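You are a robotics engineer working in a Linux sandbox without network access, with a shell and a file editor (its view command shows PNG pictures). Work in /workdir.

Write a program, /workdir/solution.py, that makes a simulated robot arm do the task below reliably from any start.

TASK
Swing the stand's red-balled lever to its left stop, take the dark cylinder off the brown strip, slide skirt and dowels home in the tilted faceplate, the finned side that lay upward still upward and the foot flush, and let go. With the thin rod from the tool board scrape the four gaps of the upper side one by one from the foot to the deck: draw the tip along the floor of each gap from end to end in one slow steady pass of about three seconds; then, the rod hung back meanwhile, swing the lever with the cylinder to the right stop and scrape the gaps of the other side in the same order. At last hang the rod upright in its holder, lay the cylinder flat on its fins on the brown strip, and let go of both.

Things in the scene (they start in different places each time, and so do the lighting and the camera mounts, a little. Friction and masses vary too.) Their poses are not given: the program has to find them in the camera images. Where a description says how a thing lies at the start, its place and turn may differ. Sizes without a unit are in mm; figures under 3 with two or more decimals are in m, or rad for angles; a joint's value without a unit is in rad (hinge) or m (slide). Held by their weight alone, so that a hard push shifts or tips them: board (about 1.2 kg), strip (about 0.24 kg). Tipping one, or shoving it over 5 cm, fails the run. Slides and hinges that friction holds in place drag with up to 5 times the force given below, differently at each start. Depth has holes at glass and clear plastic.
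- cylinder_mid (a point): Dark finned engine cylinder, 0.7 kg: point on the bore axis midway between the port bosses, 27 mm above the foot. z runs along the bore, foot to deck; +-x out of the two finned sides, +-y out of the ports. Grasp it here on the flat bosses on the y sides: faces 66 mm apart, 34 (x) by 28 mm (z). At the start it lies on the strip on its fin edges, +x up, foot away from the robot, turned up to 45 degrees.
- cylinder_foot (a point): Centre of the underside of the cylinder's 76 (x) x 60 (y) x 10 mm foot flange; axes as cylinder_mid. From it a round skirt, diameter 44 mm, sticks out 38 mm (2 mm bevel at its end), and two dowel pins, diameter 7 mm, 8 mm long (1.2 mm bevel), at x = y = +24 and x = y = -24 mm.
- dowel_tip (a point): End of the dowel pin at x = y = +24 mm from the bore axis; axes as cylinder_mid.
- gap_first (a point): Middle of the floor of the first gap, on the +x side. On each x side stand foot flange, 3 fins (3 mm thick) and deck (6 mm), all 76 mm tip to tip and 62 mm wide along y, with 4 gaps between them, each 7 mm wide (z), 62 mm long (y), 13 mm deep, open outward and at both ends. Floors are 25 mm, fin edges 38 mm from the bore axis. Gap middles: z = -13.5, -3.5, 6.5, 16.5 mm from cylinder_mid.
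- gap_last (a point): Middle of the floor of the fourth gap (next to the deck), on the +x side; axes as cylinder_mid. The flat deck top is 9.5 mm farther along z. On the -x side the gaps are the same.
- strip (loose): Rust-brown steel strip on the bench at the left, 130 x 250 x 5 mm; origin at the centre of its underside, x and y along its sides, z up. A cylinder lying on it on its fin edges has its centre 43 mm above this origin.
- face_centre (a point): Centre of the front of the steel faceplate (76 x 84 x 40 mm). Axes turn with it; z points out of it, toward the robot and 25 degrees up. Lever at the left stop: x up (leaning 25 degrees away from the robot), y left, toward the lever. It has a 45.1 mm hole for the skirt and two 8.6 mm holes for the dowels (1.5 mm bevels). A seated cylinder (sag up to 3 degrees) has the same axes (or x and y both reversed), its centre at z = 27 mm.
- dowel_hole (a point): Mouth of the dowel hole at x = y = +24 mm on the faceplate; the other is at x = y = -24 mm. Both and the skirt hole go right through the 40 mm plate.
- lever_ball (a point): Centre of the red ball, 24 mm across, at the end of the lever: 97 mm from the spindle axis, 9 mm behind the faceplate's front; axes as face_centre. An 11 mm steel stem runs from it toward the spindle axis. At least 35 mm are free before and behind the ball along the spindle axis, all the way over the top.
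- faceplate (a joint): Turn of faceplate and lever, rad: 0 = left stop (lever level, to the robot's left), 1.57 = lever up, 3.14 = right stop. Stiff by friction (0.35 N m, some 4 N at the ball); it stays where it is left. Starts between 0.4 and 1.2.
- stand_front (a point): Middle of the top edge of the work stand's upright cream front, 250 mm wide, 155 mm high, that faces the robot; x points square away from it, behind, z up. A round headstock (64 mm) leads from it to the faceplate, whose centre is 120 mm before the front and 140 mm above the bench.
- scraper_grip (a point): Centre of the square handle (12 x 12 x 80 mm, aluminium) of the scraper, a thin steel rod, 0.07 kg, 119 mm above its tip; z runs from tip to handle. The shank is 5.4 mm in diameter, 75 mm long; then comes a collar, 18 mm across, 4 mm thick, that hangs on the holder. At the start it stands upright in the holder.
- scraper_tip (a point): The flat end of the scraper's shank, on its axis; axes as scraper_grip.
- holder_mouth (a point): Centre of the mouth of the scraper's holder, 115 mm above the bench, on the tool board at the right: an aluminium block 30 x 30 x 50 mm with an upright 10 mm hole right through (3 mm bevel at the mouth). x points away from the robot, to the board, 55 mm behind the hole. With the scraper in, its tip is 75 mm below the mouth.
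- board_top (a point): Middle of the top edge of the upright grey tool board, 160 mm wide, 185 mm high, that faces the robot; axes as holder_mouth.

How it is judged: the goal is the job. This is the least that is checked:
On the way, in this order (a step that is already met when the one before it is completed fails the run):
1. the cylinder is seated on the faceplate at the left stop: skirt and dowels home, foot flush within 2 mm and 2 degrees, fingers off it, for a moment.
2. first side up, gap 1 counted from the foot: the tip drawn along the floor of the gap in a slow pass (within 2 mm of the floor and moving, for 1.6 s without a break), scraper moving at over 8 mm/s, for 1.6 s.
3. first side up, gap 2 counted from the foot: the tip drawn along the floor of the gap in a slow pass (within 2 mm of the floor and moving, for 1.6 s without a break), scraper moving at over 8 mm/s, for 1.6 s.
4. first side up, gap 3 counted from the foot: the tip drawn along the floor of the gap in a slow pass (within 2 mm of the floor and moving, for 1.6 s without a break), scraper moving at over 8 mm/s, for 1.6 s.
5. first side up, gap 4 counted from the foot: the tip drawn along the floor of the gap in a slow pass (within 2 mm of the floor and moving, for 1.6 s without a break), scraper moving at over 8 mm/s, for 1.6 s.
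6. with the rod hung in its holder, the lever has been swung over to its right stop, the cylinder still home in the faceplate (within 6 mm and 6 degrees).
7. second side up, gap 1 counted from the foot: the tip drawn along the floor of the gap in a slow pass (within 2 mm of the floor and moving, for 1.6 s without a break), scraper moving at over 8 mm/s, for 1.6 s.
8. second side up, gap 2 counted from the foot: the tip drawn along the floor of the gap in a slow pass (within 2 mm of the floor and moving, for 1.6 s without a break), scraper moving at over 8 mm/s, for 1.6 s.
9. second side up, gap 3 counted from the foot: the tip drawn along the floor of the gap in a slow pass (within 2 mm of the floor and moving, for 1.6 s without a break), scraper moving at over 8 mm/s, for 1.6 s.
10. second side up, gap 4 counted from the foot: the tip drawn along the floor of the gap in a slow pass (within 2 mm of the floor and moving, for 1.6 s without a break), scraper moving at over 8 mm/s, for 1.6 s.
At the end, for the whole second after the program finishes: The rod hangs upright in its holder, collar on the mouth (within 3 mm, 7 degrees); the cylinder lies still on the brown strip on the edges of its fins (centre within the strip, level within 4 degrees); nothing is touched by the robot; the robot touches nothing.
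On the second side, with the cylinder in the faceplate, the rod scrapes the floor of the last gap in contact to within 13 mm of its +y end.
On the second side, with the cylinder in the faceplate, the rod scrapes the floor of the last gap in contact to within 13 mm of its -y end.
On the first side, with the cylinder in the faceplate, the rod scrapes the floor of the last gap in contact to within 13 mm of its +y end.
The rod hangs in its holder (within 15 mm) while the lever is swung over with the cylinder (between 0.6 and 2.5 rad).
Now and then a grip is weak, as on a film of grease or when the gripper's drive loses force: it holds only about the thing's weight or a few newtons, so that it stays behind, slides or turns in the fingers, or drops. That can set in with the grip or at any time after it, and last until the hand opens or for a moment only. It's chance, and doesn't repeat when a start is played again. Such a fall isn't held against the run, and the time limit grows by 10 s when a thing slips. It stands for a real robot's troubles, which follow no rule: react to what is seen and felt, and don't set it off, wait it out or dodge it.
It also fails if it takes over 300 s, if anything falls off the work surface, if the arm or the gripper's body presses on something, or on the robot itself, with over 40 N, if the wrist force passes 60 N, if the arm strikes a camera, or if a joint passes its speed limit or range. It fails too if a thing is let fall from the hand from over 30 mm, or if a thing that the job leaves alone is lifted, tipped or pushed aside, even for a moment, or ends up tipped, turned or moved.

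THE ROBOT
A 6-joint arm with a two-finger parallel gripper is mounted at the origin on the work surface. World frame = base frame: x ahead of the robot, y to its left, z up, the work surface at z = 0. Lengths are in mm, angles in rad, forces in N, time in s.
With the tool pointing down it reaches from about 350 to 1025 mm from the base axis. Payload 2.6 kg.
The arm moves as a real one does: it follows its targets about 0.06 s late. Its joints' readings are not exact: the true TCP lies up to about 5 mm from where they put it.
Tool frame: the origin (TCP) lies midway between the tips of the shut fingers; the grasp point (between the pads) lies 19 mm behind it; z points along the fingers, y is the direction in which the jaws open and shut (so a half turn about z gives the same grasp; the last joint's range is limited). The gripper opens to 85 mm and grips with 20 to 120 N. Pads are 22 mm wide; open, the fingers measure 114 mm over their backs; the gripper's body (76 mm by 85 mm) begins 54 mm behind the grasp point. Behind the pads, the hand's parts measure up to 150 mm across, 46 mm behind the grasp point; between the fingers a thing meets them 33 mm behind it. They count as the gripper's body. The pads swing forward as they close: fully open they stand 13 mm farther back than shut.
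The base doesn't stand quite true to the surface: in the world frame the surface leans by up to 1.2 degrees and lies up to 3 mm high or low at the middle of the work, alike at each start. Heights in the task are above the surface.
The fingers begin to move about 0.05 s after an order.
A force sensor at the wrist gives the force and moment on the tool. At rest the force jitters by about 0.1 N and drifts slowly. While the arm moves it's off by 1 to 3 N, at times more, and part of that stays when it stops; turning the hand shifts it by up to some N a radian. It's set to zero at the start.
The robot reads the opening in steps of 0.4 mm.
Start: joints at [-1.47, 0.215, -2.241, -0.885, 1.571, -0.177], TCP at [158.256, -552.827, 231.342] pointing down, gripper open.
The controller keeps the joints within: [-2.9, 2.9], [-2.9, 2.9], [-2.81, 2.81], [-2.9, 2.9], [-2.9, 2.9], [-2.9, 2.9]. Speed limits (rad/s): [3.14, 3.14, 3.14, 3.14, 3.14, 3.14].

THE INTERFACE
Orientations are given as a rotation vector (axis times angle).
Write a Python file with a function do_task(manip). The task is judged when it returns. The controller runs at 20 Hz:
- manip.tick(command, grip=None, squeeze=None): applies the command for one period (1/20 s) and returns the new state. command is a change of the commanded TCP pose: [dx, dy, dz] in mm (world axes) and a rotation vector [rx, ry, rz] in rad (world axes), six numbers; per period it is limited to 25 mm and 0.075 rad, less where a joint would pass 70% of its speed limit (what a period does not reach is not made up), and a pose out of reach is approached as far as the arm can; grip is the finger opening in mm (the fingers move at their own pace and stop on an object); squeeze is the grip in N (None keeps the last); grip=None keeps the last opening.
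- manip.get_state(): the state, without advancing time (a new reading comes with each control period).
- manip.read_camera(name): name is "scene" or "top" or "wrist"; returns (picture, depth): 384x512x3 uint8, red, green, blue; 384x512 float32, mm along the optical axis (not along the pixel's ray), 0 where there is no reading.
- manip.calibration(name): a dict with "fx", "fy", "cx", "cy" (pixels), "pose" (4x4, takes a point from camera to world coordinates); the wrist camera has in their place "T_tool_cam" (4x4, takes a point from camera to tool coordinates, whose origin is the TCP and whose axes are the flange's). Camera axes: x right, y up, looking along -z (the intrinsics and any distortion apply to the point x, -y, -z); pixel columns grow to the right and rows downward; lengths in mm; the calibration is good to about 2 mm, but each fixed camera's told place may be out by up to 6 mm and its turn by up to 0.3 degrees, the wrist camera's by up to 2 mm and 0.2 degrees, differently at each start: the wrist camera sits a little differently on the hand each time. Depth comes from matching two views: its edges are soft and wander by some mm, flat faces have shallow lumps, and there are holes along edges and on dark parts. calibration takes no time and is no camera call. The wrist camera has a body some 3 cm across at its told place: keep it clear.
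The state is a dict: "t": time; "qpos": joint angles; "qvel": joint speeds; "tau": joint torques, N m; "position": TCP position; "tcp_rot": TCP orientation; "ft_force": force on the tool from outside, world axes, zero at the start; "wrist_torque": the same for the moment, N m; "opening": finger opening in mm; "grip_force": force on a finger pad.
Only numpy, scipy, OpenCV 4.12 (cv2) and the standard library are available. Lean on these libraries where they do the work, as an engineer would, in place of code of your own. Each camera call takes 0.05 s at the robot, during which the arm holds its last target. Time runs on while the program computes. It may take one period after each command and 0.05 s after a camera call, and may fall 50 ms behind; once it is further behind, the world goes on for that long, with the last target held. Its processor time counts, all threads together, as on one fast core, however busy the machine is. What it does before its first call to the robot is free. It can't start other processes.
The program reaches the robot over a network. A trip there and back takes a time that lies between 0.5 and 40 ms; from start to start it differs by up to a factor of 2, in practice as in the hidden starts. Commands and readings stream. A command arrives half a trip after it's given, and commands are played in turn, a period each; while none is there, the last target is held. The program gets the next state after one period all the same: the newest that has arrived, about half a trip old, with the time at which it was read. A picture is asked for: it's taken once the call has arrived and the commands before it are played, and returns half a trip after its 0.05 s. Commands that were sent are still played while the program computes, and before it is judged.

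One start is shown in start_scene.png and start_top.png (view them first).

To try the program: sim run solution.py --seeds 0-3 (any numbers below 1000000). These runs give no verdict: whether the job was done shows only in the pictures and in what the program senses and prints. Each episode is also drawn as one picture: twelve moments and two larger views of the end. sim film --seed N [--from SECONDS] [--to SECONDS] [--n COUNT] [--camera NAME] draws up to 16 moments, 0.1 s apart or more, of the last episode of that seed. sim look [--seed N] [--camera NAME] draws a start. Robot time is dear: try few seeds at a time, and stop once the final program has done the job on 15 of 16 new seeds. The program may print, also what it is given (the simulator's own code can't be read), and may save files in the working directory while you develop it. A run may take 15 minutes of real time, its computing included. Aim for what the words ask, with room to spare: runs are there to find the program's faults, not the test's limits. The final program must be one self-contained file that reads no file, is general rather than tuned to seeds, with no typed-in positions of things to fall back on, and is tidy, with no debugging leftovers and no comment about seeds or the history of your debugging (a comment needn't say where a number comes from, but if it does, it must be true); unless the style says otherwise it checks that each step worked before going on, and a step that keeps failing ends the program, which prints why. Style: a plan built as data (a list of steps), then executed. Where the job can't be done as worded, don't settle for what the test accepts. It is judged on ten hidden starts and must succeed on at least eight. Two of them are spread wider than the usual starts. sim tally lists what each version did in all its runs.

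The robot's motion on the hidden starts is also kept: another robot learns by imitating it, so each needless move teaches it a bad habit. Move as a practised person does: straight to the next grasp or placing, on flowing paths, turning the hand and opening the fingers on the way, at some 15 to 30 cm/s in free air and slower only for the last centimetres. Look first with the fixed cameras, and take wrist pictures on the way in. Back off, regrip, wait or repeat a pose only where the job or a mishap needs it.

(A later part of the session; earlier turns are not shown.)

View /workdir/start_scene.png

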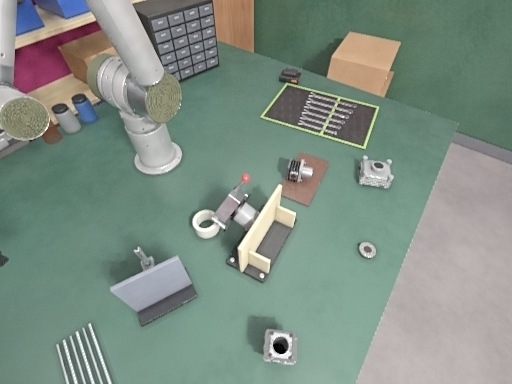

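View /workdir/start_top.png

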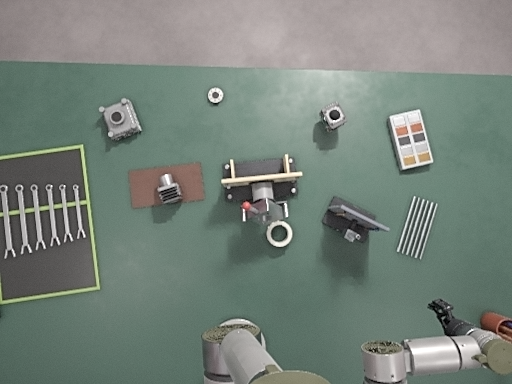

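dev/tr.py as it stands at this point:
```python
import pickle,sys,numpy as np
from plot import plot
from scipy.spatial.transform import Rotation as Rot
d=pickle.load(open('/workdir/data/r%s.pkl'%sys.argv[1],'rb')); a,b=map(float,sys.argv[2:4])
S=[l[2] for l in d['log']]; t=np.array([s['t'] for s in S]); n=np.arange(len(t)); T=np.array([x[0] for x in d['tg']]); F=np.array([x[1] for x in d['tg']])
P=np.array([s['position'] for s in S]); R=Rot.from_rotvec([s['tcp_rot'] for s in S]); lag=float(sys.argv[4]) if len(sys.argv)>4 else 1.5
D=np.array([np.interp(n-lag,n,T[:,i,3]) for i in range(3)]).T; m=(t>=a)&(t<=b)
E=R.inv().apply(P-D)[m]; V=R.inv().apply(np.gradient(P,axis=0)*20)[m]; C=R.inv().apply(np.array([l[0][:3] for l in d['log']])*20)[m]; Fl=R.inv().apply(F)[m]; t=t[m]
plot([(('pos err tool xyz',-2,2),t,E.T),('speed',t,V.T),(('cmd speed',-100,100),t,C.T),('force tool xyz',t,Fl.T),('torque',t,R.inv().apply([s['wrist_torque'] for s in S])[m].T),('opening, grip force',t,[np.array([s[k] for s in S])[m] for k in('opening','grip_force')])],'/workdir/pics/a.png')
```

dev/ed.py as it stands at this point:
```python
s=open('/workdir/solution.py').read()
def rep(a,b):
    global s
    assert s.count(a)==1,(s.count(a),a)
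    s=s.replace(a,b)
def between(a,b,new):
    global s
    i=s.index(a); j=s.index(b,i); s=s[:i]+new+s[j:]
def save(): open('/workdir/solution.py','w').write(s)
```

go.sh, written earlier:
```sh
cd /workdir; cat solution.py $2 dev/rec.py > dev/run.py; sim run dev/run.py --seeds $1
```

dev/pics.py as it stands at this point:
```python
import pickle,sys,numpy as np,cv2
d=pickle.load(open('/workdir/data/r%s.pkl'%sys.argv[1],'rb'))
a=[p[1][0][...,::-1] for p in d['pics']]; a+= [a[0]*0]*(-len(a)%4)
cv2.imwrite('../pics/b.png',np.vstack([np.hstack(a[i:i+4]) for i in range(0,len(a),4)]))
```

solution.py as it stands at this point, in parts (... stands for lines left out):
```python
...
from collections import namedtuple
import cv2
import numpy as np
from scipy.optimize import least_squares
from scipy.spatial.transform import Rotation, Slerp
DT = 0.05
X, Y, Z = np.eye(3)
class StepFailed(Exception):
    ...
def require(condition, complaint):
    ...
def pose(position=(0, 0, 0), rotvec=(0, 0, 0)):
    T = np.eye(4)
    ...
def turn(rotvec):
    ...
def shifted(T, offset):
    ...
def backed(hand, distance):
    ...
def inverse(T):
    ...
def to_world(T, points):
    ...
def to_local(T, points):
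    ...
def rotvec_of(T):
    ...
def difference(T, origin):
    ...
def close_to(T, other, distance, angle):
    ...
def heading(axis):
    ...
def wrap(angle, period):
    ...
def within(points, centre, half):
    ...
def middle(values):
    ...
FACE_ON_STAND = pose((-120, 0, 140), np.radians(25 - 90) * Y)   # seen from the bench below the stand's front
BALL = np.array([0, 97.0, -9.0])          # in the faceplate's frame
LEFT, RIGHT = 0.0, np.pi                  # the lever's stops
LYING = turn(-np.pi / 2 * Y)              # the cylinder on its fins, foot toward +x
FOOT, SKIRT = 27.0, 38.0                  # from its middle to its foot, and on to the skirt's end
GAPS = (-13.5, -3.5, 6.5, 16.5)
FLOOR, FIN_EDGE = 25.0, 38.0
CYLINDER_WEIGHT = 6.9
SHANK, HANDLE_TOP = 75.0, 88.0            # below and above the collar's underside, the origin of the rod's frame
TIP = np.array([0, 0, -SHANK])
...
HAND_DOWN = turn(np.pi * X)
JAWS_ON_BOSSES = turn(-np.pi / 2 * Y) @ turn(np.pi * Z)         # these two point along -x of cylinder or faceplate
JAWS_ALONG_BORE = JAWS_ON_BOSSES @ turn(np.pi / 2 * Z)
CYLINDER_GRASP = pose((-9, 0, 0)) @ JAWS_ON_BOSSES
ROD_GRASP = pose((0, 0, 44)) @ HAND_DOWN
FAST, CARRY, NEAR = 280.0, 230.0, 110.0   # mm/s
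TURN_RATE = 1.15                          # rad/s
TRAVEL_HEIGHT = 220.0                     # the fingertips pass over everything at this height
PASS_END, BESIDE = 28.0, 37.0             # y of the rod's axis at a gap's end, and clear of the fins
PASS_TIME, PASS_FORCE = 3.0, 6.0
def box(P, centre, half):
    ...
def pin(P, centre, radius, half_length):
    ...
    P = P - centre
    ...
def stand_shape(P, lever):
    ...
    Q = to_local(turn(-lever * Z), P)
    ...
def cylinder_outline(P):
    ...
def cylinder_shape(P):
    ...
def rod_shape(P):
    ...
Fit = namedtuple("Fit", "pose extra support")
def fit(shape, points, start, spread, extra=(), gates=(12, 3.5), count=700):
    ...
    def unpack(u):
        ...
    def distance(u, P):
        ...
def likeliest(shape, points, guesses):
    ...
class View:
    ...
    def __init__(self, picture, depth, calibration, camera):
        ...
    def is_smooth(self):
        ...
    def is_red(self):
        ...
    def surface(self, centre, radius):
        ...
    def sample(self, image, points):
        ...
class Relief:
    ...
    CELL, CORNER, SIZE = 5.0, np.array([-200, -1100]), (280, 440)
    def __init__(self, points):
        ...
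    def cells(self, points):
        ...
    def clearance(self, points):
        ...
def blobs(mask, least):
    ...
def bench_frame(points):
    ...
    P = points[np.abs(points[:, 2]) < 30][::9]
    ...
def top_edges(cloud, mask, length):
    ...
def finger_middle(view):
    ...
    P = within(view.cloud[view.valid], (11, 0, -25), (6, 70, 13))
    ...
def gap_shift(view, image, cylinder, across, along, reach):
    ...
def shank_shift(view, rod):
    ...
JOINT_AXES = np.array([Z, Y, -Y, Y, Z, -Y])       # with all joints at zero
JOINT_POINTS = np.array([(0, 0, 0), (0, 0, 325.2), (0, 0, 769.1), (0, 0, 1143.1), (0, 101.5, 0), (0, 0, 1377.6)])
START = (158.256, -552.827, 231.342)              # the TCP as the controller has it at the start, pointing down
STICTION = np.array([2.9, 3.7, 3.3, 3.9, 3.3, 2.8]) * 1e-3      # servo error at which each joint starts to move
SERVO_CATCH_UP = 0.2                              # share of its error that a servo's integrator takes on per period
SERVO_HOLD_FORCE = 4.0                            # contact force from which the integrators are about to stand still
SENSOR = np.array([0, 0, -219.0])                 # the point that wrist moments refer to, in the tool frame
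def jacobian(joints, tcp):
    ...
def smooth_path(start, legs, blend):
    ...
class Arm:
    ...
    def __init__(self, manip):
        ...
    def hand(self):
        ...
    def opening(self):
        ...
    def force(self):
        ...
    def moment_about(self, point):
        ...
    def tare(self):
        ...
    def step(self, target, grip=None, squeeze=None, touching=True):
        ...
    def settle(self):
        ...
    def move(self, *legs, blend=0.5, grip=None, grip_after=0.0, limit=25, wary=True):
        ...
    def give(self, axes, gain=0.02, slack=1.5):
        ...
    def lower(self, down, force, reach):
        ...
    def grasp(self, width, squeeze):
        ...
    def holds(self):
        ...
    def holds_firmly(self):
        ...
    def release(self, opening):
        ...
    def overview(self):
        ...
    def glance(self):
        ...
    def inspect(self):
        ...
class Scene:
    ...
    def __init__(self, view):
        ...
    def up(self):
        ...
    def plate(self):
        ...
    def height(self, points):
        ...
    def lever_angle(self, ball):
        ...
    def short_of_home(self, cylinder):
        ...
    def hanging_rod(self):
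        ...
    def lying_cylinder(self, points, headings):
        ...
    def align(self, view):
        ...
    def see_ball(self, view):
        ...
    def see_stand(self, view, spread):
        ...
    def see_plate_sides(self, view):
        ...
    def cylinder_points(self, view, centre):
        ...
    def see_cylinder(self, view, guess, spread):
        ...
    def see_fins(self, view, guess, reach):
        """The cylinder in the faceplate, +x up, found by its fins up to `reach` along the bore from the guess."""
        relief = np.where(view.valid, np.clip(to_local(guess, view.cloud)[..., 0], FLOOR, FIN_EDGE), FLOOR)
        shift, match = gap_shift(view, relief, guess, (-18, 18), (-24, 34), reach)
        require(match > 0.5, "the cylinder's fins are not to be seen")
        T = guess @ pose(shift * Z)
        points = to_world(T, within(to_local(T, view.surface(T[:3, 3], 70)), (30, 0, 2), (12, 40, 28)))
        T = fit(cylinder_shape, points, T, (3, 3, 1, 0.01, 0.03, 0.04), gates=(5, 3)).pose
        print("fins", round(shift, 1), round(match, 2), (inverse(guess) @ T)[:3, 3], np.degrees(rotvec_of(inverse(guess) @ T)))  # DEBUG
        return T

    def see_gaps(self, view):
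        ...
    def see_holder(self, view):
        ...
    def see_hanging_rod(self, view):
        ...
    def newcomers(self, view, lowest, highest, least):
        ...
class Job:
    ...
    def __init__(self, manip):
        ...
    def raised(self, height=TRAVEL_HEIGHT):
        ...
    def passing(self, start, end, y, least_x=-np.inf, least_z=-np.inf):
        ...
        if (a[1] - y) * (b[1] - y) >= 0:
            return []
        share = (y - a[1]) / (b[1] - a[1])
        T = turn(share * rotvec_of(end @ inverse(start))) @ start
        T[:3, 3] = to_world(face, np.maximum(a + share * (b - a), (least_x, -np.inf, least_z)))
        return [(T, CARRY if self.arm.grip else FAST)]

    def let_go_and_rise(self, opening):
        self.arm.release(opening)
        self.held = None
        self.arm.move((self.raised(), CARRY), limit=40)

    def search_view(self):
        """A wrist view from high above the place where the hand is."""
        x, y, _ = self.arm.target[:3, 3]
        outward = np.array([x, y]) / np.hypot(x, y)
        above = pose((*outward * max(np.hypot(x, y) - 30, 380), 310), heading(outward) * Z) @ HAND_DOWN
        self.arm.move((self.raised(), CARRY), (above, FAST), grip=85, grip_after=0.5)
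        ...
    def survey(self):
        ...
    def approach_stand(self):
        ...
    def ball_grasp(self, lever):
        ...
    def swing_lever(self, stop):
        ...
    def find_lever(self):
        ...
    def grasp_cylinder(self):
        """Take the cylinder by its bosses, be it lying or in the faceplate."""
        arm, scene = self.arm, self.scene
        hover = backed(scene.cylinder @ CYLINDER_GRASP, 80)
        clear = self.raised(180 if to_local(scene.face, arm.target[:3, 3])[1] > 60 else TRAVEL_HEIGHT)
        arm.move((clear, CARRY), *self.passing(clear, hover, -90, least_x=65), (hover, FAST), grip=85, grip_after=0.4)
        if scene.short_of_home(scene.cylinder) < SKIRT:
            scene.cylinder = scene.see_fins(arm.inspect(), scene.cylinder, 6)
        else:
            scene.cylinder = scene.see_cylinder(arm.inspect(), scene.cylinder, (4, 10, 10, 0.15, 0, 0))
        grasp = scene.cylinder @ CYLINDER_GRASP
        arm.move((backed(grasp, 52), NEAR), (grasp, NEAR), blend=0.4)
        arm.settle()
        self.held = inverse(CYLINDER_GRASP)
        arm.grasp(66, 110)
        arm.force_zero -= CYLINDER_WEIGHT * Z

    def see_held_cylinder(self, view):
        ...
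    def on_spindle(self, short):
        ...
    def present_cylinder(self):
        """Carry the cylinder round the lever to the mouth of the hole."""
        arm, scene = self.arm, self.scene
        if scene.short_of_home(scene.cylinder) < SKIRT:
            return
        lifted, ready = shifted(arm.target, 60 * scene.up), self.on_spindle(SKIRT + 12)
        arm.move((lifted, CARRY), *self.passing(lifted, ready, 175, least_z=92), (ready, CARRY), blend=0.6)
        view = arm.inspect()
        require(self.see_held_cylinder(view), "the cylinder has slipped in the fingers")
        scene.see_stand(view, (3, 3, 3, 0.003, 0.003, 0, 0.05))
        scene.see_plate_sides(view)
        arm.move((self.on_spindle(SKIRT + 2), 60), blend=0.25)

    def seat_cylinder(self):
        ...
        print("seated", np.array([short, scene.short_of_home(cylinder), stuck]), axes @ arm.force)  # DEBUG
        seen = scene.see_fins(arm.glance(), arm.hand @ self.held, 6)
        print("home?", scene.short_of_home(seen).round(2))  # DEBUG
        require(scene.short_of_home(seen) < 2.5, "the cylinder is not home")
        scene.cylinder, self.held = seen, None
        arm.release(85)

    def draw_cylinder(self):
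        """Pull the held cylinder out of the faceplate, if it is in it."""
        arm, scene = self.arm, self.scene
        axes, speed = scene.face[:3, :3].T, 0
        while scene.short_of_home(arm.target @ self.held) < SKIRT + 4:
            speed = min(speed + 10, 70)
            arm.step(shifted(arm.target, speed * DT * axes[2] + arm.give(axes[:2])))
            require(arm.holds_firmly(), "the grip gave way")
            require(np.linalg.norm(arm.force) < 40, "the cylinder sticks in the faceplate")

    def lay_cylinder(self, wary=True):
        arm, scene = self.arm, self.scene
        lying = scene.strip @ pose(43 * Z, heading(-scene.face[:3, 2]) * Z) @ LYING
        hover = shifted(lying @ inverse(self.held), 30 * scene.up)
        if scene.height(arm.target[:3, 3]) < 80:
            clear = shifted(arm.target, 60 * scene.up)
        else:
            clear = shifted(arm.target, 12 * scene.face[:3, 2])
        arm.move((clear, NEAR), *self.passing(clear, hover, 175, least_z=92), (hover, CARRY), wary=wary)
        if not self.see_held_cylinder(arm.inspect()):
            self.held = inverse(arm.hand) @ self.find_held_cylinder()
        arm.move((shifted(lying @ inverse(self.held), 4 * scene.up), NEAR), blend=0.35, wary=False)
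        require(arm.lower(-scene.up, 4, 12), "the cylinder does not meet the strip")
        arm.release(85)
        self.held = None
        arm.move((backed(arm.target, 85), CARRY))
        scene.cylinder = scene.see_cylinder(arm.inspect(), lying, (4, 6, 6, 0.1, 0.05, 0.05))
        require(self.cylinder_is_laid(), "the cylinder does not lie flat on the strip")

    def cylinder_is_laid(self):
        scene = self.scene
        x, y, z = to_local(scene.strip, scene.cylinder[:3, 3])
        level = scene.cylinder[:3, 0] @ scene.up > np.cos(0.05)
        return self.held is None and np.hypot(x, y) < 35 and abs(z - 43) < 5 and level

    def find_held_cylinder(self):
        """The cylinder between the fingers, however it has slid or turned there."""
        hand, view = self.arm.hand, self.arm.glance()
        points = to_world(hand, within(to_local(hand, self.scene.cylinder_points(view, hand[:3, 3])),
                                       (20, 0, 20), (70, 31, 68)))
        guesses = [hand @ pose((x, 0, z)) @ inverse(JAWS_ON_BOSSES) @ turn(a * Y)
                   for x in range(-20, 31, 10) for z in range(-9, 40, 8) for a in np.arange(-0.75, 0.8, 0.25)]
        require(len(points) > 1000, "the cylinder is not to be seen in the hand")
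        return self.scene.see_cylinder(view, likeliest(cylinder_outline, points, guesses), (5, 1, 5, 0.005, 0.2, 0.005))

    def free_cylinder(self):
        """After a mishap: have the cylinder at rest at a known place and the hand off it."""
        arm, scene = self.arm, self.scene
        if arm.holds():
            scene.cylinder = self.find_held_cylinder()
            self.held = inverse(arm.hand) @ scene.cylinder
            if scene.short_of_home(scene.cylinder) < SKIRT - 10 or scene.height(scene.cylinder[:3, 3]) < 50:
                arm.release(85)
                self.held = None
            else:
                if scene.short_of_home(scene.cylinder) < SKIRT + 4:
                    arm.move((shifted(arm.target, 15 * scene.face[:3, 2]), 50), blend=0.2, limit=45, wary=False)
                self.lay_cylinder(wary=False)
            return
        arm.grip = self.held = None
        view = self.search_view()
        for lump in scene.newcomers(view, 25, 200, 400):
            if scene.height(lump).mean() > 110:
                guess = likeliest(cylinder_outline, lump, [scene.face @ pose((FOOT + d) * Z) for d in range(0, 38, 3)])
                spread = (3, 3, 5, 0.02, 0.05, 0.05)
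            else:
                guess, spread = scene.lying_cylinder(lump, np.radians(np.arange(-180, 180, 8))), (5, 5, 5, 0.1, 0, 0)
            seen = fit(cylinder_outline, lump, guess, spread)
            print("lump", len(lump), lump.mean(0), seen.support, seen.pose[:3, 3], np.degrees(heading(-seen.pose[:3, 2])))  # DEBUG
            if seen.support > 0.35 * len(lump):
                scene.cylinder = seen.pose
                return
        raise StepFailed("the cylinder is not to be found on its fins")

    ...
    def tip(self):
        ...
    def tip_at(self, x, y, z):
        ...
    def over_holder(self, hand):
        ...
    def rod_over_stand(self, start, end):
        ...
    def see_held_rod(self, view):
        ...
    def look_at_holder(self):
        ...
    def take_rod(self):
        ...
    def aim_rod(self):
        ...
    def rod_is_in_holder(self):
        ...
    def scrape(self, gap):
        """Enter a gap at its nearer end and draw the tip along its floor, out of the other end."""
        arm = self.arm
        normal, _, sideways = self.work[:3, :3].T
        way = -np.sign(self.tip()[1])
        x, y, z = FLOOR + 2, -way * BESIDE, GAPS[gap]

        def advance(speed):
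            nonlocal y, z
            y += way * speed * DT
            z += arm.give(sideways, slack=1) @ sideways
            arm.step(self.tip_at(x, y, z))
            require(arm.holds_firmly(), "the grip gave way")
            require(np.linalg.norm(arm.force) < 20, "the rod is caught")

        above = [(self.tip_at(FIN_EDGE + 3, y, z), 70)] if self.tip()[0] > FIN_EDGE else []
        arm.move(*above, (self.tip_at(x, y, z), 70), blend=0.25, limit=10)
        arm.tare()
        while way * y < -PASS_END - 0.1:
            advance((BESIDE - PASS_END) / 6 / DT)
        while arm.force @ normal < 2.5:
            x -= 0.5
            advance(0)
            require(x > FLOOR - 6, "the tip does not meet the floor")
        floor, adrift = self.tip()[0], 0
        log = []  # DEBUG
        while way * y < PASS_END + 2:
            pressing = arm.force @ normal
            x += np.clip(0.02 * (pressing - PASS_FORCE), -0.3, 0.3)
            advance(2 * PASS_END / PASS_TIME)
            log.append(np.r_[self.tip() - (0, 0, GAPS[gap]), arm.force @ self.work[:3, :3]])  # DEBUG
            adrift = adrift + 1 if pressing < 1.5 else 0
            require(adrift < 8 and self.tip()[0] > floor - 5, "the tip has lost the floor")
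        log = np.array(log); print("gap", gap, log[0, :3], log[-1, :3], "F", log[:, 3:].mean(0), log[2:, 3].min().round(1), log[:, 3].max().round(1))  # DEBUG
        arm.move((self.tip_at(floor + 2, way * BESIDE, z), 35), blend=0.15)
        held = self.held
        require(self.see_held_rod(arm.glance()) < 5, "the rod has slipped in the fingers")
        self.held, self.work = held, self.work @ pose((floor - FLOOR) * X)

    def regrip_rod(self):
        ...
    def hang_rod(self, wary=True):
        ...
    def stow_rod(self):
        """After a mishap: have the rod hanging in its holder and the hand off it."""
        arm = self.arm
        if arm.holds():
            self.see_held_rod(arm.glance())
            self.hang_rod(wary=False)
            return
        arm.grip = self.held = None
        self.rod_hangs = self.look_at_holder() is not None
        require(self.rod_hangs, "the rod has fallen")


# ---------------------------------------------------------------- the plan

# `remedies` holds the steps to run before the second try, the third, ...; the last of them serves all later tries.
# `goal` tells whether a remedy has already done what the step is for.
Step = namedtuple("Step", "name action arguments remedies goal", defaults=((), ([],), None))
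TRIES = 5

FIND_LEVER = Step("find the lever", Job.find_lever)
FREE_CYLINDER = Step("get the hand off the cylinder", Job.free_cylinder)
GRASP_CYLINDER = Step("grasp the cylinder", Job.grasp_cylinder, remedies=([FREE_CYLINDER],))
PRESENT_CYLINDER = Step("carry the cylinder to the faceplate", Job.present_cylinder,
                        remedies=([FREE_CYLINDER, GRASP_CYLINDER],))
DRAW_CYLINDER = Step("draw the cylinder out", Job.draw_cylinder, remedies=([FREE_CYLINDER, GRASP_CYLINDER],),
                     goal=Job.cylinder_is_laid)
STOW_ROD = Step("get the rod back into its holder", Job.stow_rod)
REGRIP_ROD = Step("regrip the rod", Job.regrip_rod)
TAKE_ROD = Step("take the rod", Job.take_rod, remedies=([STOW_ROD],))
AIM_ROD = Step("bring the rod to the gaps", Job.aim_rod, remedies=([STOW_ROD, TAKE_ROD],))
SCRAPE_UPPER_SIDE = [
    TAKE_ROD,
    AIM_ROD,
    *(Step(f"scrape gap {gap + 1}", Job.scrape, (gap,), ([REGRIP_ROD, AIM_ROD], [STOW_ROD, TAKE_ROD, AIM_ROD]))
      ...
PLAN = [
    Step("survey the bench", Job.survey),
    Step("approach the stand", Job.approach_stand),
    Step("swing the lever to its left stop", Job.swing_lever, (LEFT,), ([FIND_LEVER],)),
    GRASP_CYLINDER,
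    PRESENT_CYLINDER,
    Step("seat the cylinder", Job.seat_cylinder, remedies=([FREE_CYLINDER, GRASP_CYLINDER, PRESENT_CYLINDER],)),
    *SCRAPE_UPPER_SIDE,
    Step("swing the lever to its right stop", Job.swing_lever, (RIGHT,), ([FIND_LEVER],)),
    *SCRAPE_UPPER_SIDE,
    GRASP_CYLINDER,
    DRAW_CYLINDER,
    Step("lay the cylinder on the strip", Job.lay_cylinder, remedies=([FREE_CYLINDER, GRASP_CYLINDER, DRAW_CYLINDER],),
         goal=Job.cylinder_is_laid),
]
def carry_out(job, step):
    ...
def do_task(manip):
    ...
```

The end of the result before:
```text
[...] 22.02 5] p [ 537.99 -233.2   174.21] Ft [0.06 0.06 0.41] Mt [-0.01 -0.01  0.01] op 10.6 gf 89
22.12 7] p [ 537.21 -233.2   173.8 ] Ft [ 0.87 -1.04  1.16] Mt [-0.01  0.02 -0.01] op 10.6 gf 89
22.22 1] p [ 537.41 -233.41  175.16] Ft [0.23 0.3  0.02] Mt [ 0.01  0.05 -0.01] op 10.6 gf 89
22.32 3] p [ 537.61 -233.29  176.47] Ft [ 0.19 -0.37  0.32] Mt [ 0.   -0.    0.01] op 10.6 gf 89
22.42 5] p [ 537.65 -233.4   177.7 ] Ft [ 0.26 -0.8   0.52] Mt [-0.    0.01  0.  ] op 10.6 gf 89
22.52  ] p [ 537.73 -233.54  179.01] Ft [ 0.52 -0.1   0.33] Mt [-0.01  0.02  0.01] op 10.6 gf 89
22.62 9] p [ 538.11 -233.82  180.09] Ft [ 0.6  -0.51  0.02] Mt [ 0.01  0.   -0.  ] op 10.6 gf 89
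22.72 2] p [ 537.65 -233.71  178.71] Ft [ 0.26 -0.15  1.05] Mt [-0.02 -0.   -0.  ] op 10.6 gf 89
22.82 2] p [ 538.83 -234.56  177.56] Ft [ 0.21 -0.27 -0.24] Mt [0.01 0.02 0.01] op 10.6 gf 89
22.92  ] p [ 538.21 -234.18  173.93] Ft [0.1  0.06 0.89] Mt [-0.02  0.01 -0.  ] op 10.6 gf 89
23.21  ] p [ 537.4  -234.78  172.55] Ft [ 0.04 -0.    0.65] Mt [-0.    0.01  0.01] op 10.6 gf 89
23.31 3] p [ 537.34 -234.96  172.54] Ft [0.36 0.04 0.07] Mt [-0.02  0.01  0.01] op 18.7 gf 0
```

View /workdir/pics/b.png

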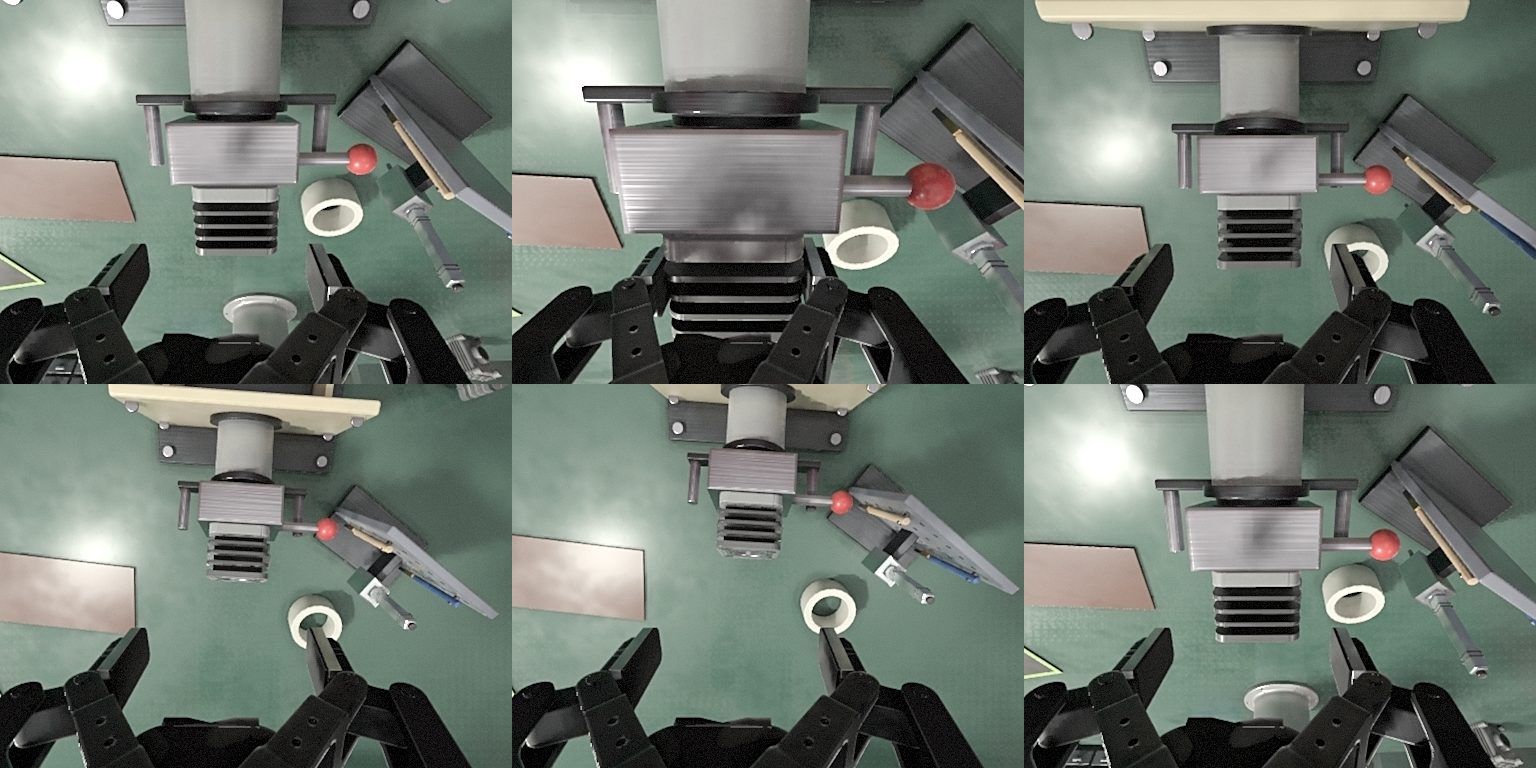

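```bash
cd /workdir/dev; python3 tr.py 60651 23 43
```

View /workdir/pics/a.png

View /workdir/pics/film_36_6.png

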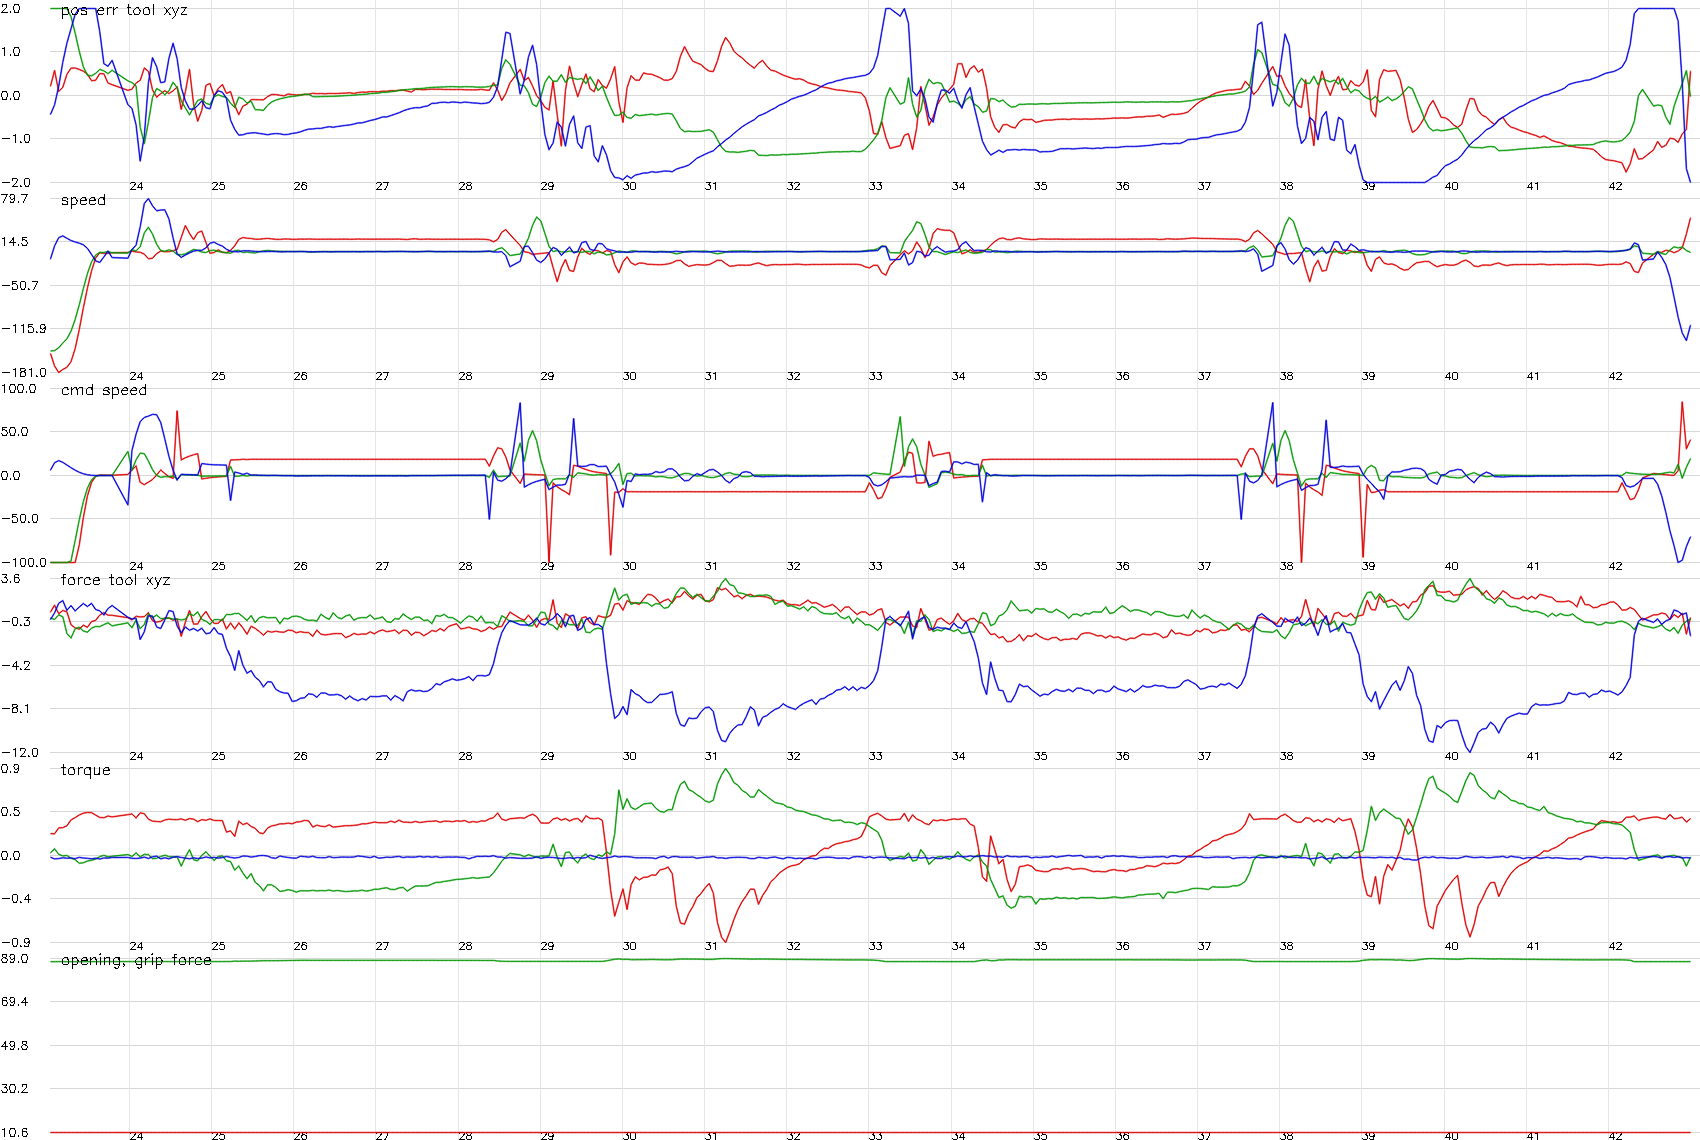

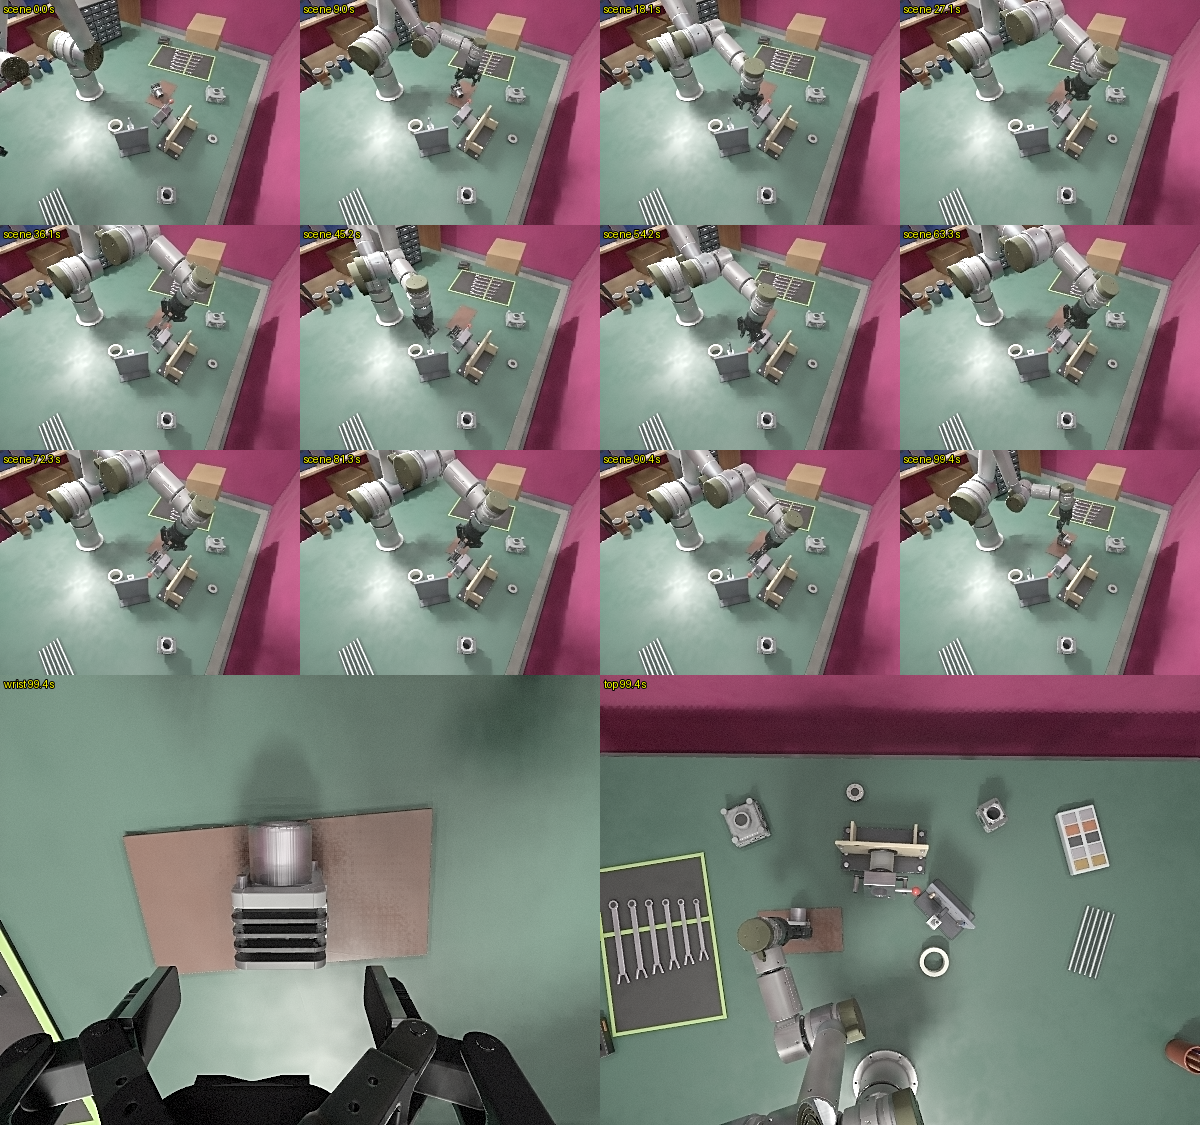

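```bash
cd /workdir/dev; python3 - <<'E'
from ed import *
between("        x, y, z = FLOOR + 2, -way * BESIDE","        floor, adrift",'''        x, y, z = FLOOR + 1.5, -way * PASS_END, GAPS[gap]

        def advance():
            arm.step(self.tip_at(x, y, z))
            require(arm.holds_firmly(), "the grip gave way")
            require(np.linalg.norm(arm.force) < 20, "the rod is caught")

        arm.tare()
        above = [(self.tip_at(FIN_EDGE + 3, -way * BESIDE, z), 70)] if self.tip()[0] > FIN_EDGE else []
        arm.move(*above, (self.tip_at(x + 1, -way * BESIDE, z), 50), (self.tip_at(x, y, z), 30), blend=0.2, limit=12)
        while arm.force @ normal < 2.5:
            x -= 0.4
            advance()
            require(x > FLOOR - 6, "the tip does not meet the floor")
''')
rep('''            x += np.clip(0.02 * (pressing - PASS_FORCE), -0.3, 0.3)
            advance(2 * PASS_END / PASS_TIME)
''','''            x += np.clip(0.025 * (pressing - PASS_FORCE), -0.3, 0.3)
            y += way * 2 * PASS_END * DT / PASS_TIME
            z += arm.give(sideways, slack=2) @ sideways
            advance()
''')
rep("require(match > 0.5,","require(match > 0.4,")
rep('''        if scene.short_of_home(scene.cylinder) < SKIRT:
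            scene.cylinder = scene.see_fins(arm.inspect(), scene.cylinder, 6)''','''        if scene.short_of_home(scene.cylinder) < SKIRT:
            scene.cylinder = scene.see_fins(arm.inspect(), scene.cylinder, 12)''')
save()
E
cat > fault.py <<'E'

# ---- development fault injection
import os, json
_F=json.load(open('/workdir/dev/faults.json')); _k=int(open('/workdir/dev/count').read()); open('/workdir/dev/count','w').write(str(_k+1))
_name,_occ,_delay,_ticks,_extra=_F[_k%len(_F)][:5]; _stop=len(_F[_k%len(_F)])>5
_st=dict(n=0,t=None,left=None)
def _wrap(f):
    def g(job,*a,**k):
        _st['n']+=1
        if _st['n']==_occ: _st['t']=job.arm.state['t']+_delay
        return f(job,*a,**k)
    return g
for _i,_s in enumerate(PLAN):
    if _s.action.__name__==_name: PLAN[_i]=_s._replace(action=_wrap(_s.action))
if _stop:
    _j=[i for i,s in enumerate(PLAN) if s.action.__name__=='g'][_occ-1]; PLAN[:]=PLAN[:_j+1]
if _name in('lay_cylinder','draw_cylinder') : PLAN[:]=[s for s in PLAN if 'rod' not in s.name and 'scrape' not in s.name and 'right' not in s.name]
_dt=do_task
class _Inj:
    def __init__(s,m): s.m=m
    def __getattr__(s,n): return getattr(s.m,n)
    def tick(s,c,grip=None,squeeze=None):
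        st=s.m.get_state()
        if _st['t'] and st['t']>=_st['t']:
            if _st['left'] is None: _st['left']=_ticks; _st['w']=st['opening']+_extra; print('INJECT',_name,_delay,round(st['t'],2))
            grip=_st['w'] if _st['left']>0 else 0; _st['left']-=1
            if _st['left']<0: _st['t']=None
        return s.m.tick(c,grip,squeeze)
def do_task(m): _dt(_Inj(m))
E
cat > x2.py <<'E'

def carry_out(job, step):
    try: step.action(job,*step.arguments); return True
    except StepFailed as f:
        print(f); job.arm.grip=None; job.search_view(); job.arm.overview(); return False
E
echo '[["present_cylinder",1,0.7,4,8,1],["present_cylinder",1,1.0,4,8,1],["present_cylinder",1,1.3,4,8,1],["present_cylinder",1,1.7,4,8,1],["present_cylinder",1,2.3,4,8,1],["aim_rod",1,1.1,4,6,1],["aim_rod",1,1.6,4,6,1],["scrape",1,2.5,4,6,1]]' > faults.json; echo 0 > count
bash go.sh 8-15 "dev/x2.py dev/fault.py" > out.txt; grep -E "record|INJ|Trace|Error" out.txt; python3 - <<'E'
import pickle,numpy as np,cv2,re
a=[]
for k in re.findall(r'record (\d+)',open('out.txt').read()):
    d=pickle.load(open('/workdir/data/r%s.pkl'%k,'rb')); a.append(d['pics'][-2][1][0][...,::-1])
cv2.imwrite('../pics/b.png',np.vstack([np.hstack(a[i:i+4]) for i in range(0,len(a),4)]))
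E
```

View /workdir/pics/b.png

```text
    INJECT present_cylinder 1.7 13.97
    record 34994 peak 26 at 8.1 q3min -2.69 q6 -0.27 1.65
    INJECT present_cylinder 0.7 11.93
    record 32029 peak 25 at 7.2 q3min -2.56 q6 -0.18 1.62
    INJECT present_cylinder 1.0 13.48
    record 32162 peak 20 at 7.7 q3min -2.54 q6 -0.23 1.81
    INJECT present_cylinder 1.3 13.63
    record 96650 peak 21 at 7.1 q3min -2.54 q6 -0.23 1.74
    INJECT present_cylinder 2.3 13.59
    record 94655 peak 26 at 7.0 q3min -2.61 q6 -0.27 1.71
    INJECT aim_rod 1.1 22.12
    record 54443 peak 25 at 7.1 q3min -2.61 q6 -0.20 1.65
    record 92211 peak 21 at 7.5 q3min -2.52 q6 -0.18 1.61
    INJECT scrape 2.5 27.0
    record 13974 peak 22 at 7.3 q3min -2.56 q6 -0.18 1.94
```

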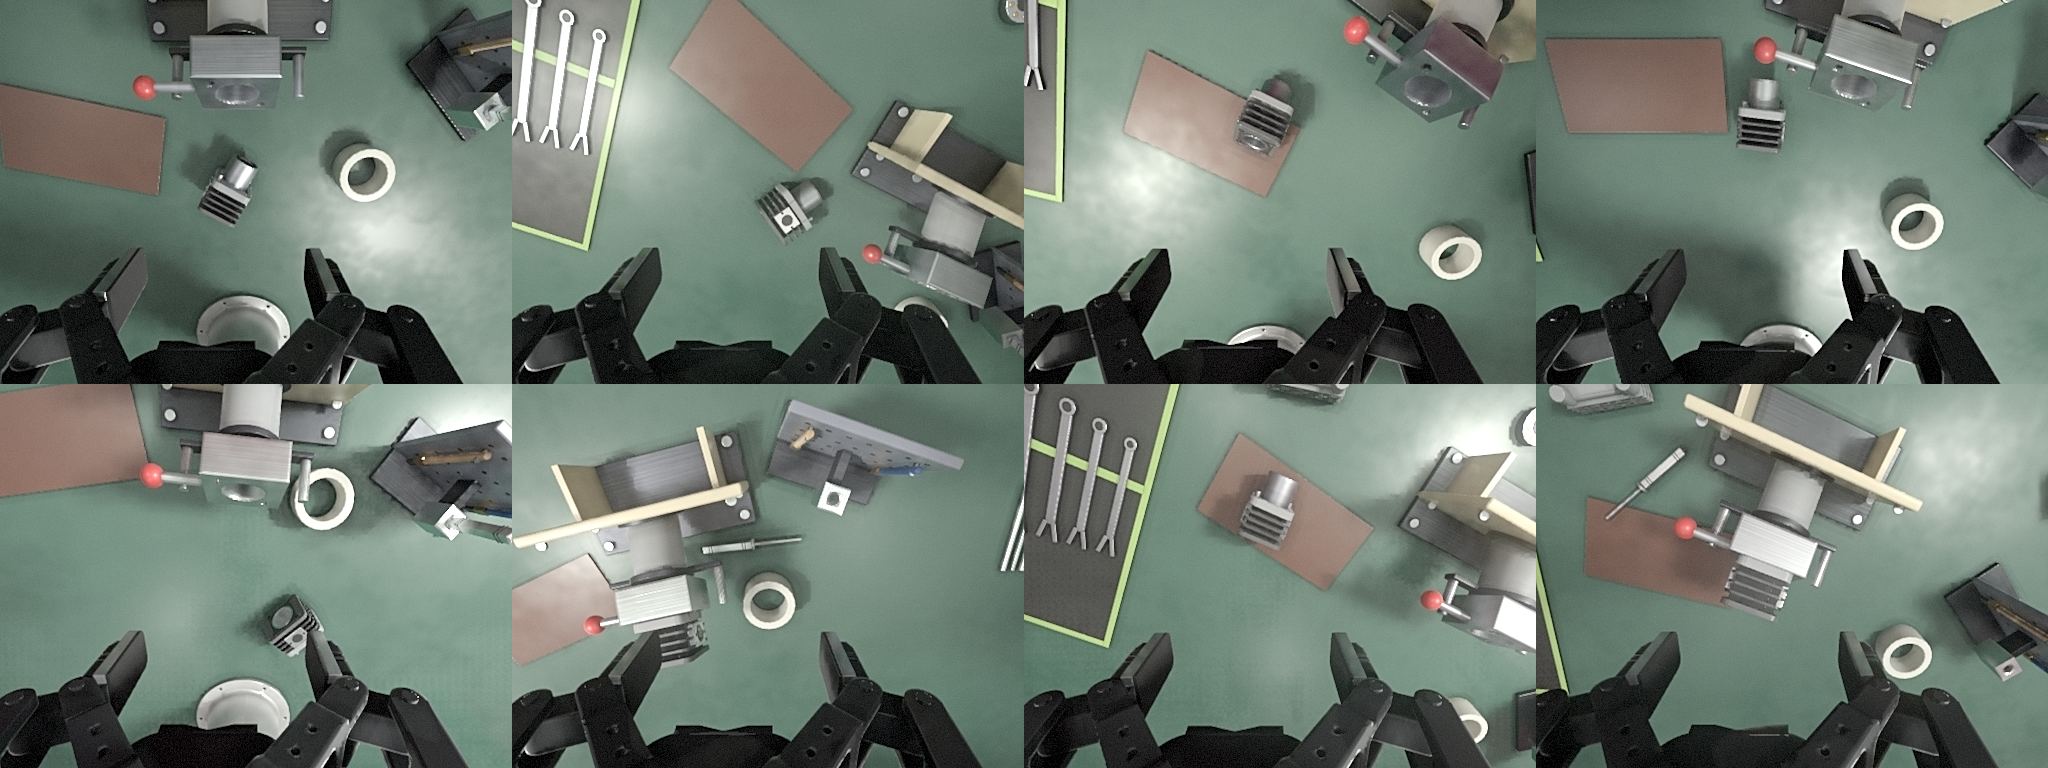

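```bash
cd /workdir/dev; python3 - <<'E'
from ed import *
between("    def lay_cylinder(","        require(self.cylinder_is_laid()",'''    def lay_cylinder(self, wary=True):
        """Lay the held cylinder in the middle of the strip."""
        arm, scene = self.arm, self.scene
        lying = scene.strip @ pose(43 * Z, heading(-scene.face[:3, 2]) * Z) @ LYING
        hover = shifted(lying @ inverse(self.held), 30 * scene.up)
        if scene.short_of_home(arm.target @ self.held) < SKIRT + 30:
            clear = shifted(arm.target, 12 * scene.face[:3, 2])
        else:
            clear = shifted(arm.target, max(0, 95 - scene.height(arm.target[:3, 3])) * scene.up)
        arm.move((clear, NEAR), *self.passing(clear, hover, 175, least_z=92), (hover, CARRY), wary=wary)
        view = arm.inspect()
        if not self.see_held_cylinder(view):
            self.find_held_cylinder(view)
        self.set_down(lying)
        arm.move((backed(arm.target, 85), CARRY))
        scene.cylinder = scene.see_cylinder(arm.inspect(), lying, (4, 6, 6, 0.1, 0.05, 0.05))
''')
rep("    def cylinder_is_laid(",'''    def set_down(self, lying):
        arm, scene = self.arm, self.scene
        if scene.height((arm.hand @ self.held)[:3, 3]) > scene.height(lying[:3, 3]) + 5:
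            arm.move((shifted(lying @ inverse(self.held), 4 * scene.up), NEAR), blend=0.35, wary=False)
            arm.lower(-scene.up, 4, 10)
        arm.release(85)
        scene.cylinder, self.held = lying, None

    def cylinder_is_laid(''')
rep('''    def find_held_cylinder(self):
        """The cylinder between the fingers, however it has slid or turned there."""
        hand, view = self.arm.hand, self.arm.glance()
''','''    def find_held_cylinder(self, view):
        """Update the cylinder's pose in the hand, however it has slid or turned there."""
        hand = self.arm.hand
''')
rep('''        return self.scene.see_cylinder(view, likeliest(cylinder_outline, points, guesses), (5, 1, 5, 0.005, 0.2, 0.005))
''','''        guess = likeliest(cylinder_outline, points, guesses)
        self.held = inverse(hand) @ self.scene.see_cylinder(view, guess, (5, 1, 5, 0.005, 0.2, 0.005))
''')
between("        if arm.holds():\n            scene.cylinder = self.find_held","        view = self.search_view()",'''        if arm.holds():
            short = scene.short_of_home(arm.hand @ self.held)
            if short < SKIRT - 12:          # the hole holds it
                arm.release(85)
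                scene.cylinder, self.held = scene.face @ pose((FOOT + max(short - 3, 0)) * Z), None
                return
            if short < SKIRT + 6:
                out = shifted(arm.target, (SKIRT + 8 - short) * scene.face[:3, 2])
                arm.move((out, 60), blend=0.2, limit=45, wary=False)
            self.find_held_cylinder(arm.glance())
            x, y, _ = (arm.hand @ self.held)[:3, 3] - scene.cylinder[:3, 3]
            if np.hypot(x, y) < 40 and scene.height(scene.cylinder[:3, 3]) < 55:
                self.set_down(scene.cylinder)
            else:
                self.lay_cylinder(wary=False)
            return
        arm.grip = self.held = None
''')
rep('''    def let_go_and_rise(self, opening):
        self.arm.release(opening)
        self.held = None
        self.arm.move((self.raised(), CARRY), limit=40)

''','')
rep('''        clear = self.raised(180 if to_local(scene.face, arm.target[:3, 3])[1] > 60 else TRAVEL_HEIGHT)
        arm.move((clear, CARRY), *self.passing(clear, hover, -90, least_x=65), (hover, FAST), grip=85, grip_after=0.4)
''','''        legs = []
        if not close_to(arm.target, hover, 110, 0.8):
            clear = self.raised(180 if to_local(scene.face, arm.target[:3, 3])[1] > 60 else TRAVEL_HEIGHT)
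            legs = [(clear, CARRY), *self.passing(clear, hover, -90, least_x=65)]
        arm.move(*legs, (hover, FAST), grip=85, grip_after=0.4)
''')
save()
E
cat > sm.sh <<'E'
grep -E "^seed.*ran|could not|Giving|Done|record|Trace|Error|peaks|INJ|lump|fail" $1 | sed 's/(forces.*limit)//'
E
bash go.sh 8-19 > out.txt; bash sm.sh out.txt
```

```text
seed 8: ran (96.84 s, 1.38 s of it while the program computed)
  peaks : {'wrist_N': 28.61, 'joint_speed': 0.48}
    Done after 95.3 s.
    record 34994 peak 44 at 90.1 q3min -2.71 q6 -0.20 1.66
seed 9: ran (95.62 s, 1.41 s of it while the program computed)
  peaks : {'wrist_N': 33.68, 'joint_speed': 0.39}
    Done after 94.1 s.
    record 32029 peak 34 at 53.6 q3min -2.56 q6 -0.23 1.63
seed 10: ran (102.58 s, 1.95 s of it while the program computed)
  peaks : {'wrist_N': 27.24, 'joint_speed': 0.41}
    22.9 s, could not bring the rod to the gaps: the grip gave way
    Done after 101.1 s.
    record 32162 peak 29 at 8.2 q3min -2.55 q6 -0.18 1.82
seed 11: ran (106.56 s, 1.72 s of it while the program computed)
  peaks : {'wrist_N': 25.38, 'joint_speed': 0.39}
    61.0 s, could not bring the rod to the gaps: the grip gave way
    96.6 s, could not draw the cylinder out: the grip gave way
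    Done after 105.0 s.
    record 96650 peak 34 at 96.4 q3min -2.54 q6 -0.18 1.75
seed 12: ran (99.82 s, 1.97 s of it while the program computed)
  peaks : {'wrist_N': 32.02, 'joint_speed': 0.37}
    21.5 s, could not bring the rod to the gaps: the grip gave way
    Done after 98.3 s.
    record 94655 peak 35 at 58.6 q3min -2.63 q6 -0.18 1.72
seed 13: ran (94.97 s, 1.62 s of it while the program computed)
  peaks : {'wrist_N': 33.91, 'joint_speed': 0.36}
    Done after 93.5 s.
    record 54443 peak 35 at 88.1 q3min -2.64 q6 -0.20 1.66
seed 14: ran (100.17 s, 1.41 s of it while the program computed)
  peaks : {'wrist_N': 24.3, 'joint_speed': 0.37}
    Done after 98.6 s.
    record 92211 peak 25 at 7.5 q3min -2.52 q6 -0.20 1.62
seed 15: ran (97.54 s, 1.45 s of it while the program computed)
  peaks : {'wrist_N': 19.81, 'joint_speed': 0.61}
    Done after 96.1 s.
    record 13974 peak 20 at 91.2 q3min -2.56 q6 -0.18 1.94
seed 16: ran (94.42 s, 1.36 s of it while the program computed)
  peaks : {'wrist_N': 27.17, 'joint_speed': 0.61}
    Done after 92.9 s.
    record 17862 peak 27 at 53.6 q3min -2.57 q6 -0.18 1.83
seed 17: ran (98.68 s, 1.43 s of it while the program computed)
  peaks : {'wrist_N': 29.42, 'joint_speed': 0.43}
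    Done after 97.2 s.
    record 68391 peak 31 at 56.3 q3min -2.58 q6 -0.18 1.70
seed 18: ran (110.81 s, 1.78 s of it while the program computed)
  peaks : {'wrist_N': 28.76, 'joint_speed': 0.48}
    65.2 s, could not bring the rod to the gaps: the grip gave way
    Done after 109.3 s.
    record 54918 peak 31 at 58.5 q3min -2.53 q6 -0.18 1.89
seed 19: ran (99.66 s, 1.43 s of it while the program computed)
  peaks : {'wrist_N': 26.59, 'joint_speed': 0.42}
    Done after 98.2 s.
    record 149 peak 33 at 93.0 q3min -2.57 q6 -0.18 1.84
```

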